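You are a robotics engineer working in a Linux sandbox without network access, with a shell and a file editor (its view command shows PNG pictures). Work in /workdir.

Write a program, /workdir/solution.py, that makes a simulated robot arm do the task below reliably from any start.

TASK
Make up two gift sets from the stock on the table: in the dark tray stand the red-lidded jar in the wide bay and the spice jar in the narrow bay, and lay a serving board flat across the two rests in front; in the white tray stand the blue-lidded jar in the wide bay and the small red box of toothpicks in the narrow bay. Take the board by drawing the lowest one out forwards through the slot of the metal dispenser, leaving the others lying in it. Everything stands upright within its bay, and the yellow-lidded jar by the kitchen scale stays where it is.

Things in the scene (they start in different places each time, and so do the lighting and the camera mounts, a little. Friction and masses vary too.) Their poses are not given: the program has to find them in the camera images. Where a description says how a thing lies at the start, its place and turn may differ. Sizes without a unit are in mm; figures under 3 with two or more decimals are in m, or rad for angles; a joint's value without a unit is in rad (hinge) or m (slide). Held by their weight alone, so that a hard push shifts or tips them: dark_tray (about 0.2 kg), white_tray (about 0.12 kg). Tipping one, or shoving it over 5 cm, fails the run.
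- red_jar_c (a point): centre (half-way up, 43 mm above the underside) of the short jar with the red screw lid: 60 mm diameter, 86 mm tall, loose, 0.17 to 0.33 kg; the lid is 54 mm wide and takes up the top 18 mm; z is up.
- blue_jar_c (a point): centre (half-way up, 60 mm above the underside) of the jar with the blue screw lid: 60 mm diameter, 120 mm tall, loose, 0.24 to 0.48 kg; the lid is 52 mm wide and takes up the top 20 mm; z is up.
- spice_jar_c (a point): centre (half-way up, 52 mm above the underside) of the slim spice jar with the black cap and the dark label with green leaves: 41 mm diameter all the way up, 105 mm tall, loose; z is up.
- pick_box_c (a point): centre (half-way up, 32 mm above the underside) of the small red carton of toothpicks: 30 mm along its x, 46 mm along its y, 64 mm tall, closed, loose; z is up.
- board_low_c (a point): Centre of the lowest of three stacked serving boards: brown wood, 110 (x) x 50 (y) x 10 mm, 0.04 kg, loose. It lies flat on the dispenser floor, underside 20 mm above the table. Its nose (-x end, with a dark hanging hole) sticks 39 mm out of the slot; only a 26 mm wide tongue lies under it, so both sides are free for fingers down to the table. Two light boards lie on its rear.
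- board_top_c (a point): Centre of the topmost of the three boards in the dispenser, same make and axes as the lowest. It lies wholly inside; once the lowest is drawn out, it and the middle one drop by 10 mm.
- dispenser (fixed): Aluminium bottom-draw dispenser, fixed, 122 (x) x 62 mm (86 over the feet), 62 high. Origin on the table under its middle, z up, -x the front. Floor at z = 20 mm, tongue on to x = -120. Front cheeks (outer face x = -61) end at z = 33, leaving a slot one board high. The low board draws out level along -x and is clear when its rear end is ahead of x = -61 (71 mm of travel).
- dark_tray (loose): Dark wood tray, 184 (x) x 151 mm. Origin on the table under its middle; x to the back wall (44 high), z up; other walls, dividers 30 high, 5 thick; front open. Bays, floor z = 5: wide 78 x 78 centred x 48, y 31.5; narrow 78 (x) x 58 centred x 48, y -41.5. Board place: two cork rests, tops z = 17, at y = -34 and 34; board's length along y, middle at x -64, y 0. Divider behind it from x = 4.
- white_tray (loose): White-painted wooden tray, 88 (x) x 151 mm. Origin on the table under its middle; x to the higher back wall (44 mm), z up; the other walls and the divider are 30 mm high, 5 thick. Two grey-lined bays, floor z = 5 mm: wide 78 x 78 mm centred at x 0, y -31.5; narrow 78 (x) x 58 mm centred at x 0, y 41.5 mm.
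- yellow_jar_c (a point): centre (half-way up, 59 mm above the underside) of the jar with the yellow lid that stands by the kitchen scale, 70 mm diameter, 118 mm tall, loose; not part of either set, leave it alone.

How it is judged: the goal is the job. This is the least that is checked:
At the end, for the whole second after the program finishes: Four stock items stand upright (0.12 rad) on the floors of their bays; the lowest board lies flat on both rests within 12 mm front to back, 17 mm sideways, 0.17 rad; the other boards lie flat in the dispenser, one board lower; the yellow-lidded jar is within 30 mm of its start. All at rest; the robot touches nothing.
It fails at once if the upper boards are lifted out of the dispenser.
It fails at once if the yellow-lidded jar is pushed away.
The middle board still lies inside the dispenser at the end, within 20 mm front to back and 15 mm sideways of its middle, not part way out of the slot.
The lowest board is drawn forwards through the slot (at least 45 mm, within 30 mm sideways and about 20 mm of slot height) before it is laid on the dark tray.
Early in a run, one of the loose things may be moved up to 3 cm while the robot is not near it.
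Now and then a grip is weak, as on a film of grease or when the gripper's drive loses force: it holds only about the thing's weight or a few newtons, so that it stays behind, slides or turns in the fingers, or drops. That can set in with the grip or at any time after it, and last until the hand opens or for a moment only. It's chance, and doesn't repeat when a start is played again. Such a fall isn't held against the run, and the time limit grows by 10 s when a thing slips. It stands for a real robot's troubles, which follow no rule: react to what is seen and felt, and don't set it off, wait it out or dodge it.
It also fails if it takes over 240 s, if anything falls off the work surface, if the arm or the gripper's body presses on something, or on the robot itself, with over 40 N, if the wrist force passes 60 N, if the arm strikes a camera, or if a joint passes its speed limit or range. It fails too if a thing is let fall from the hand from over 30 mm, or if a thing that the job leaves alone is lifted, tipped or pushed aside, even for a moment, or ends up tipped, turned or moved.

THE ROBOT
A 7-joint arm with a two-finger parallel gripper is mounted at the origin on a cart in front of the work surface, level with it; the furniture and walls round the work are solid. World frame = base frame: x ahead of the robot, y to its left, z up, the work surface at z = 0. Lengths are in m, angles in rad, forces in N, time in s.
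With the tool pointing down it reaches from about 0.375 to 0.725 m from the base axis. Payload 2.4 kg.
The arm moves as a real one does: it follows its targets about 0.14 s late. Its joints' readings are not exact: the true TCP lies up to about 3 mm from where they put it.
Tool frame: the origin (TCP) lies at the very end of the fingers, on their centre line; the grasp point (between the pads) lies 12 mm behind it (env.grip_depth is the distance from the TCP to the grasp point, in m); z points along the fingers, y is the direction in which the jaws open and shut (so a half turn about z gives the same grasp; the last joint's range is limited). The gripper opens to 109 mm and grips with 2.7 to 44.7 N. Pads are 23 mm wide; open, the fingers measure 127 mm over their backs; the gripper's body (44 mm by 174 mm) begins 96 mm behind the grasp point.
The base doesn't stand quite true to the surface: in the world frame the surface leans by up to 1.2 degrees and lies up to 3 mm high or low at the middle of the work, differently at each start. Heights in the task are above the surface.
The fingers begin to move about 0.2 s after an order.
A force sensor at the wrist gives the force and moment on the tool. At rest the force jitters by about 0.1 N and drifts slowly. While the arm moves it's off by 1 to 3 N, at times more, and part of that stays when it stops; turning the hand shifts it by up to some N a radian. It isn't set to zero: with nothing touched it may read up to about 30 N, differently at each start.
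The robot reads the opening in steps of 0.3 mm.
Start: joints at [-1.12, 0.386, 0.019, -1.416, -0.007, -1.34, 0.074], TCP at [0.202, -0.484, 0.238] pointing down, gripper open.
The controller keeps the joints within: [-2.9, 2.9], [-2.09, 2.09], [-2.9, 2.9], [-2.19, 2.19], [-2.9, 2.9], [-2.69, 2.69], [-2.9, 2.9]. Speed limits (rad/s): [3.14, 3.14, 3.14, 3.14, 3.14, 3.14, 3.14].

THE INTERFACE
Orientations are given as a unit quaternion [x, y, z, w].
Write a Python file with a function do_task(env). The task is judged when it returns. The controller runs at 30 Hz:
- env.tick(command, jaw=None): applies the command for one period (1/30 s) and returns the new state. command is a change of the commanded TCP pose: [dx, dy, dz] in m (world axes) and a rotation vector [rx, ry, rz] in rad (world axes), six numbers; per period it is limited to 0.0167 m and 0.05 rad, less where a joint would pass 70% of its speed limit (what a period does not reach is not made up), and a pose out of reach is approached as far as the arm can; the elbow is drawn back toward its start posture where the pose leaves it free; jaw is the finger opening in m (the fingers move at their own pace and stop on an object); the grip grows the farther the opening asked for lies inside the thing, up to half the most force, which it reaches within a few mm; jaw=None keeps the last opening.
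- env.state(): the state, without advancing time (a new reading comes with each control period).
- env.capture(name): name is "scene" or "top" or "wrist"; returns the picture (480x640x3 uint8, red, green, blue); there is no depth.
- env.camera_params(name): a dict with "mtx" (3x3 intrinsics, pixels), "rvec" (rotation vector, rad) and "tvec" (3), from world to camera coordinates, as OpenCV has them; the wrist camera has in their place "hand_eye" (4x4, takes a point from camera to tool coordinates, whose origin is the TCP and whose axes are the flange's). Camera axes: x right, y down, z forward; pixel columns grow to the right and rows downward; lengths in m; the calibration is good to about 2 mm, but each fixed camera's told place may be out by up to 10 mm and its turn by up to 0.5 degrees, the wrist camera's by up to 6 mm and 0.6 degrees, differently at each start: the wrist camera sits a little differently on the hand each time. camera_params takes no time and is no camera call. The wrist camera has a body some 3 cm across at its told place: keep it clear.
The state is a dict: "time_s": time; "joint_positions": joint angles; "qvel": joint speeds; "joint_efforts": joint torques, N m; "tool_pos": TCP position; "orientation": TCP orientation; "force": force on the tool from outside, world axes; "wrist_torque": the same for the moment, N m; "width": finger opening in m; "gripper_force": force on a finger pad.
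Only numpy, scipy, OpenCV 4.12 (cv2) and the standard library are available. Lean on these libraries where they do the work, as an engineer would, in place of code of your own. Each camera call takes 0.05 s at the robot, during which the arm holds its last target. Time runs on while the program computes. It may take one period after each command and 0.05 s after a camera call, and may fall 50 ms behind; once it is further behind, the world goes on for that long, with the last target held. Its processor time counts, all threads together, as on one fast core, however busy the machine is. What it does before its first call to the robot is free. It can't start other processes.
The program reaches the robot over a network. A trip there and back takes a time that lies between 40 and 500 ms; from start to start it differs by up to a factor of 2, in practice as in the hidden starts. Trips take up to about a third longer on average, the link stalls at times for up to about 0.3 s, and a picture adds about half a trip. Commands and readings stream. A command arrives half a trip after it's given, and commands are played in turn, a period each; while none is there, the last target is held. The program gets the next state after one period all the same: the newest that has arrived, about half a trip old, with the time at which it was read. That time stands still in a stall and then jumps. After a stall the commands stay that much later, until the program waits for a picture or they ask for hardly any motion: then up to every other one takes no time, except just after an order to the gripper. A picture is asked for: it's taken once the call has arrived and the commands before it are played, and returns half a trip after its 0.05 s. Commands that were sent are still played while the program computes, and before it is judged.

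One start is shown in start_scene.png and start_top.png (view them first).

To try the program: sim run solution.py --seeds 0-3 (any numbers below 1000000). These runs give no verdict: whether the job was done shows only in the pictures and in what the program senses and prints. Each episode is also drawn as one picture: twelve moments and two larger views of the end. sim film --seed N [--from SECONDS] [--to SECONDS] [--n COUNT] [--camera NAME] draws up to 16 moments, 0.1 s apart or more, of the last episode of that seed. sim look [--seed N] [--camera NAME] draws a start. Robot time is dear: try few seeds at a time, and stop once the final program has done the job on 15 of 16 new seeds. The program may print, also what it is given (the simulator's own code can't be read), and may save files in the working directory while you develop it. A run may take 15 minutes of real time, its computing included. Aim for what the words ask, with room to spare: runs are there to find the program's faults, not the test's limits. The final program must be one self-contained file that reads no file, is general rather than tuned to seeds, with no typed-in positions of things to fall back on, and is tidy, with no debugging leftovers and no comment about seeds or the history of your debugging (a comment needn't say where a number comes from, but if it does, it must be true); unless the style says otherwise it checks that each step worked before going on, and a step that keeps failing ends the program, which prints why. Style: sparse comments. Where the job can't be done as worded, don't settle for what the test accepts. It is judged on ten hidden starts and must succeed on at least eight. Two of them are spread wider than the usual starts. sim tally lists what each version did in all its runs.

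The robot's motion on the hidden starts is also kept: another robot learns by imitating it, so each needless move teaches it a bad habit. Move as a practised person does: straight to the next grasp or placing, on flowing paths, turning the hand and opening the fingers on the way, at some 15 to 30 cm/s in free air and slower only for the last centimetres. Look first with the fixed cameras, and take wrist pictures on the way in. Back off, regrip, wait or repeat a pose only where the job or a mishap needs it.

View /workdir/start_scene.png

View /workdir/start_top.png

```bash
cd /workdir; ls -la; sim --help; for c in run film look tally; do sim $c --help; done; nproc; python3 -V
```

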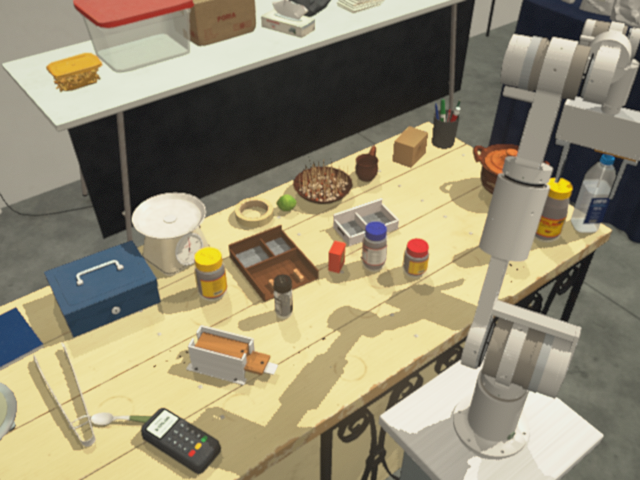

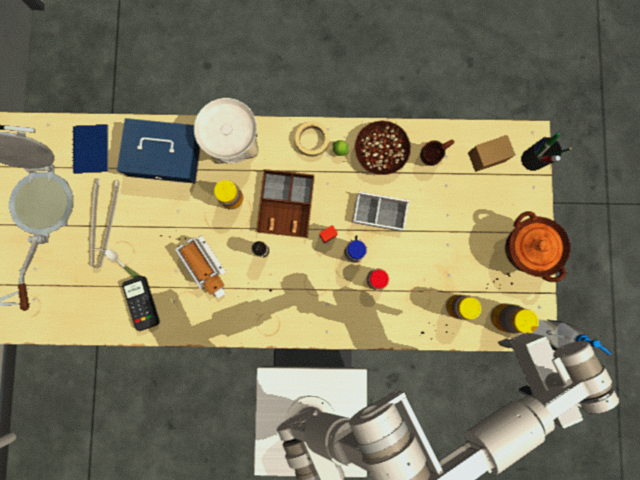

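```text
total 964
drwxr-xr-x  3 agent agent   4096 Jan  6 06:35 .
drwxr-xr-x 23 root  root    4096 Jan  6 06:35 ..
drwxr-xr-x  2 agent agent   4096 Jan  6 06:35 pics
-rw-r--r--  1 agent agent 434638 Jan  1  1970 start_scene.png
-rw-r--r--  1 agent agent 535587 Jan  1  1970 start_top.png
usage: sim [-h] {run,look,film,tally} ...

positional arguments:
  {run,look,film,tally}

options:
  -h, --help            show this help message and exit
usage: sim run [-h] [--seeds SEEDS] [--film] program

positional arguments:
  program

options:
  -h, --help     show this help message and exit
  --seeds SEEDS
  --film
usage: sim film [-h] [--seed SEED] [--from START] [--to STOP] [--n N]
                [--camera CAMERA]

options:
  -h, --help       show this help message and exit
  --seed SEED
  --from START
  --to STOP
  --n N
  --camera CAMERA
usage: sim look [-h] [--seed SEED] [--camera CAMERA]

options:
  -h, --help       show this help message and exit
  --seed SEED
  --camera CAMERA
usage: sim tally [-h] [program]

positional arguments:
  program

options:
  -h, --help  show this help message and exit
4
Python 3.13.15
```

```bash
cd /workdir; for s in 0 1 2 3 4 5; do sim look --seed $s --camera top; done; sim look --seed 0 --camera wrist; sim look --seed 0; ls pics; python3 -c "import cv2,scipy,numpy;print(cv2.__version__,scipy.__version__,numpy.__version__)"; pip list 2>/dev/null
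```

```text
picture: /workdir/pics/look_1.png
picture: /workdir/pics/look_2.png
picture: /workdir/pics/look_3.png
picture: /workdir/pics/look_4.png
picture: /workdir/pics/look_5.png
picture: /workdir/pics/look_6.png
picture: /workdir/pics/look_7.png
picture: /workdir/pics/look_8.png
look_1.png
look_2.png
look_3.png
look_4.png
look_5.png
look_6.png
look_7.png
look_8.png
4.12.0 1.16.1 2.3.5
```

```bash
cd /workdir; python3 -c "
import cv2,numpy as np
I=[cv2.imread(f'pics/look_{i}.png') for i in range(1,9)]
print([i.shape for i in I])
cv2.imwrite('m.png',np.vstack([np.hstack(I[0:2]),np.hstack(I[2:4]),np.hstack(I[4:6])]))
cv2.imwrite('m2.png',np.hstack(I[6:8]))"
```

View /workdir/m.png

View /workdir/m2.png

```text
[(480, 640, 3), (480, 640, 3), (480, 640, 3), (480, 640, 3), (480, 640, 3), (480, 640, 3), (480, 640, 3), (480, 640, 3)]
```

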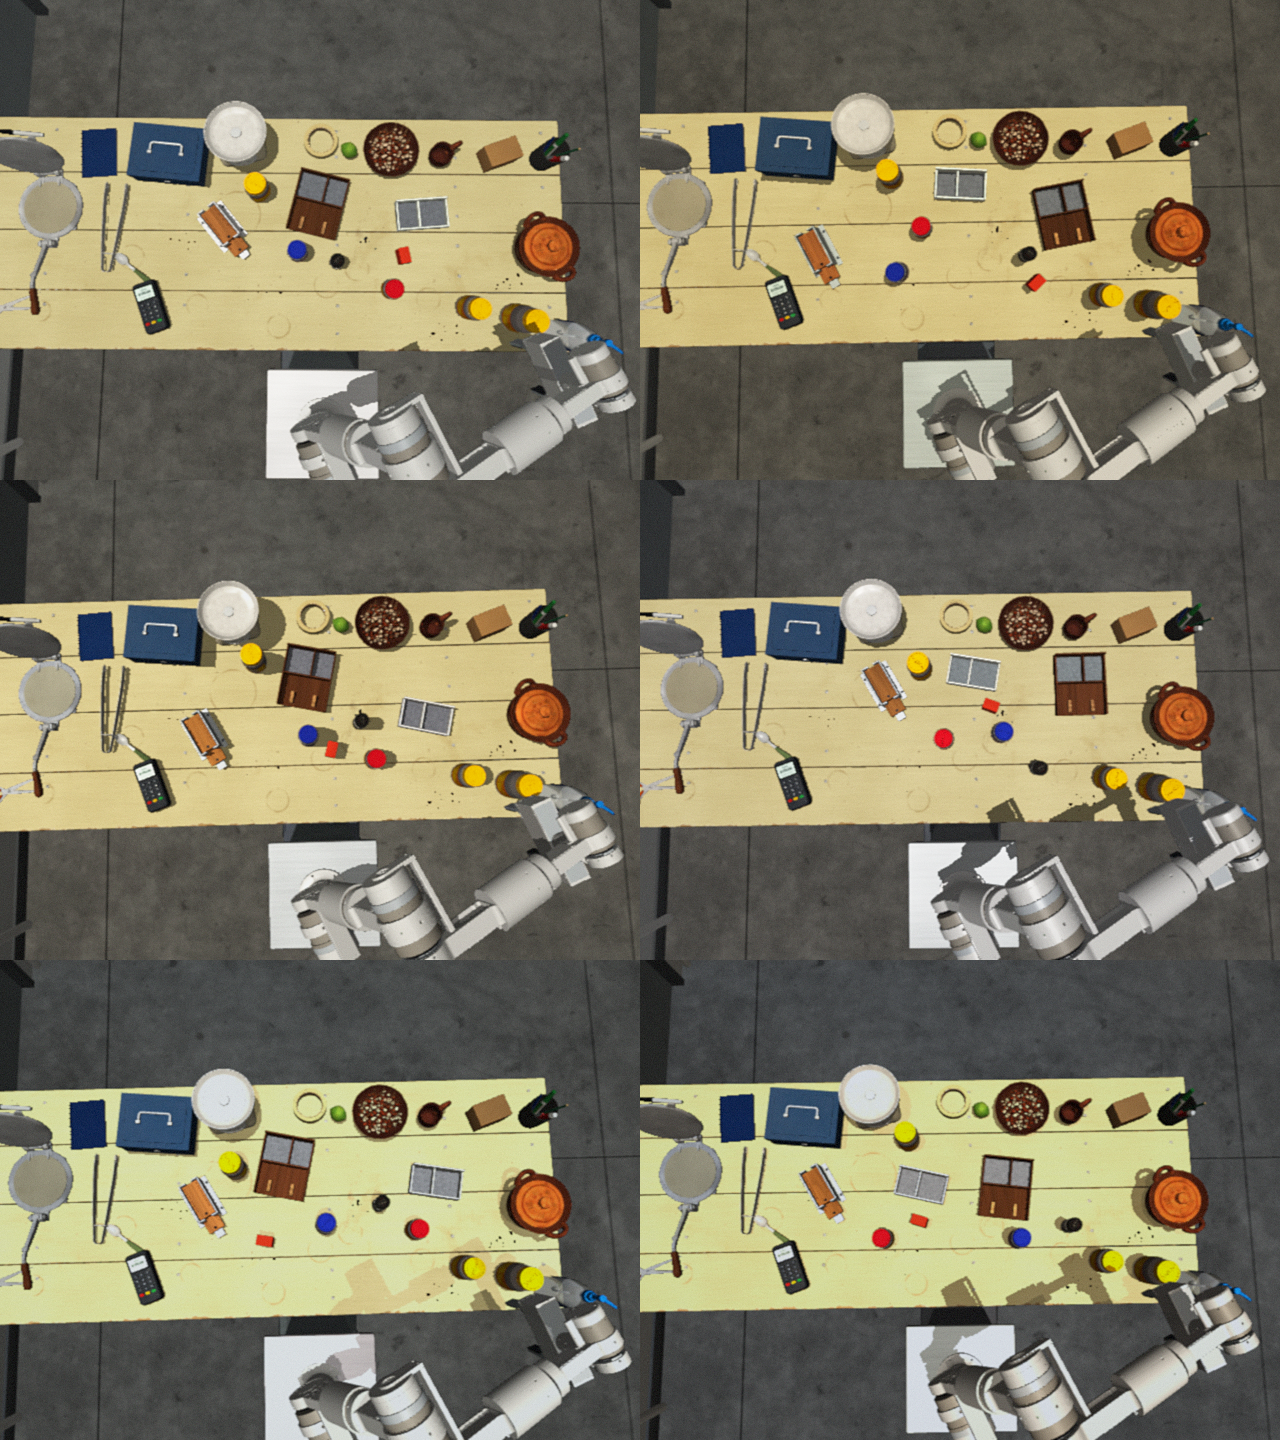

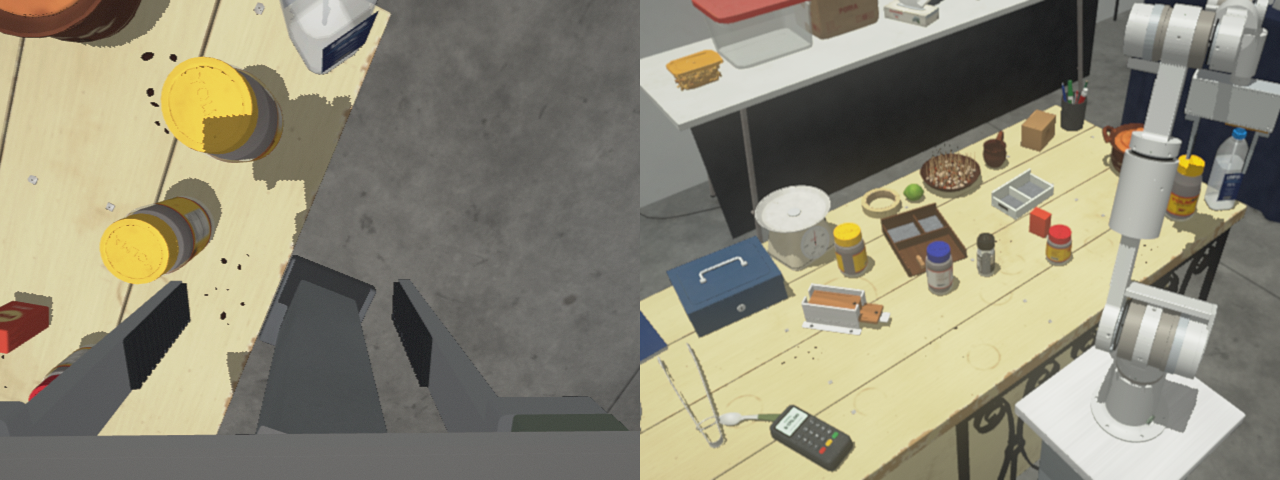

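```bash
cd /workdir; mkdir -p d; cat > probe.py <<'E'
import numpy as np, pickle, time, os
def do_task(env):
    s=env.state(); print(s, env.grip_depth, [a for a in dir(env) if a[0]!='_'])
    D={'s':s}
    for c in ('top','scene','wrist'):
        D[c]=env.capture(c); D[c+'_p']=env.camera_params(c); print(c,D[c+'_p'], env.state()['time_s'])
    n=len([f for f in os.listdir('d') if f.startswith('p')])
    pickle.dump(D,open(f'd/p{n}.pkl','wb'))
E
sim run probe.py --seeds 0-1; ls d pics
for s in $(seq 6 17); do sim look --seed $s --camera top; done >/dev/null; ls pics
```

```text
seed 0: ran (3.81 s)
  peaks (forces smoothed over 0.04 s; joint_speed as a share of its limit): {'wrist_N': 0.07, 'joint_speed': 0.0}
  printed:
    {'time_s': 0.0, 'joint_positions': array([-1.11769444,  0.38573294,  0.02193957, -1.41926571, -0.00475848,
           -1.34183159,  0.07381627]), 'qvel': array([-1.85548360e-03, -6.34134592e-04, -1.45661635e-03,  9.21751593e-05,
           -3.52515050e-03,  2.18929133e-03,  8.73632132e-04]), 'joint_efforts': array([ -0.24122304, -23.86083272,  -0.98086689,   8.51330152,
            -0.36685297,   0.04995571,   0.04629625]), 'tool_pos': array([ 0.2047171 , -0.48140032,  0.23724849]), 'orientation': array([ 0.83368877, -0.55222562, -0.00135771, -0.00283998]), 'force': array([  6.73924786,  13.18501014, -22.09970192]), 'wrist_torque': array([ 0.42073563, -0.0159938 ,  0.1174554 ]), 'gripper_force': 0.0, 'width': 0.108794} 0.0115 ['IKError', 'camera_params', 'capture', 'grip_depth', 'state', 'tick']
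    top {'mtx': array([[461.65289371,   0.        , 316.12724524],
           [  0.        , 461.65289371, 238.56892999],
           [  0.        ,   0.        ,   1.        ]]), 'rvec': array([ 2.16142742, -2.16293164,  0.10485772]), 'tvec': array([0.02079184, 0.53561567, 1.32839199])} 0.575
    scene {'mtx': array([[646.15381438,   0.        , 324.76592925],
           [  0.        , 646.15381438, 248.01755703],
           [  0.        ,   0.        ,   1.        ]]), 'rvec': array([ 1.0844271 , -2.3497231 ,  1.00334667]), 'tvec': array([0.3066549 , 0.30219443, 1.24120577])} 1.4
    wrist {'mtx': array([[353.06404362,   0.        , 321.79911156],
           [  0.        , 353.06404362, 240.482562  ],
           [  0.        ,   0.        ,   1.        ]]), 'hand_eye': array([[ 7.37322575e-04, -9.66478521e-01, -2.56746422e-01,
             7.51981591e-02],
           [ 9.99999705e-01,  7.67423049e-04, -1.70422461e-05,
             1.75079507e-02],
           [ 2.13504087e-04, -2.56746334e-01,  9.66478802e-01,
            -1.77174393e-01],
           [ 0.00000000e+00,  0.00000000e+00,  0.00000000e+00,
             1.00000000e+00]])} 2.225
seed 1: ran (3.4 s)
  peaks (forces smoothed over 0.04 s; joint_speed as a share of its limit): {'wrist_N': 0.04, 'joint_speed': 0.0}
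  printed:
    {'time_s': 0.0, 'joint_positions': array([-1.12236201,  0.38573687,  0.02188618, -1.41928046, -0.00468617,
           -1.3416712 ,  0.07533054]), 'qvel': array([-0.00093358, -0.00058821,  0.00052322,  0.00076916, -0.00028295,
           -0.00028454,  0.00044523]), 'joint_efforts': array([  0.28196126, -23.91145856,  -0.88584598,   8.55811768,
            -0.35111195,   0.06917442,   0.04628746]), 'tool_pos': array([ 0.2024857 , -0.48238924,  0.23724044]), 'orientation': array([ 0.83195961, -0.55482751, -0.00127925, -0.00282945]), 'force': array([  2.02761068, -12.40411678,  -5.69424062]), 'wrist_torque': array([ 0.03304824, -0.00591174,  0.01354188]), 'gripper_force': 0.0, 'width': 0.108794} 0.0115 ['IKError', 'camera_params', 'capture', 'grip_depth', 'state', 'tick']
    top {'mtx': array([[461.65289371,   0.        , 316.12724524],
           [  0.        , 461.65289371, 238.56892999],
           [  0.        ,   0.        ,   1.        ]]), 'rvec': array([ 2.16915578, -2.21061583,  0.07720877]), 'tvec': array([0.01771845, 0.49759802, 1.3394532 ])} 0.4417
    scene {'mtx': array([[646.15381438,   0.        , 324.76592925],
           [  0.        , 646.15381438, 248.01755703],
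           [  0.        ,   0.        ,   1.        ]]), 'rvec': array([ 1.15608528, -2.32456781,  1.01694059]), 'tvec': array([0.3471296 , 0.32690024, 1.23375796])} 1.1917
    wrist {'mtx': array([[353.06404362,   0.        , 321.79911156],
           [  0.        , 353.06404362, 240.482562  ],
           [  0.        ,   0.        ,   1.        ]]), 'hand_eye': array([[ 7.37322575e-04, -9.66478521e-01, -2.56746422e-01,
             7.51983267e-02],
           [ 9.99999705e-01,  7.67423049e-04, -1.70422461e-05,
             1.75068067e-02],
           [ 2.13504087e-04, -2.56746334e-01,  9.66478802e-01,
            -1.77180016e-01],
           [ 0.00000000e+00,  0.00000000e+00,  0.00000000e+00,
             1.00000000e+00]])} 1.8917
2 run
d:
p0.pkl
p1.pkl

pics:
look_1.png
look_2.png
look_3.png
look_4.png
look_5.png
look_6.png
look_7.png
look_8.png
look_1.png
look_10.png
look_11.png
look_12.png
look_13.png
look_14.png
look_15.png
look_16.png
look_17.png
look_18.png
look_19.png
look_2.png
look_20.png
look_3.png
look_4.png
look_5.png
look_6.png
look_7.png
look_8.png
look_9.png
```

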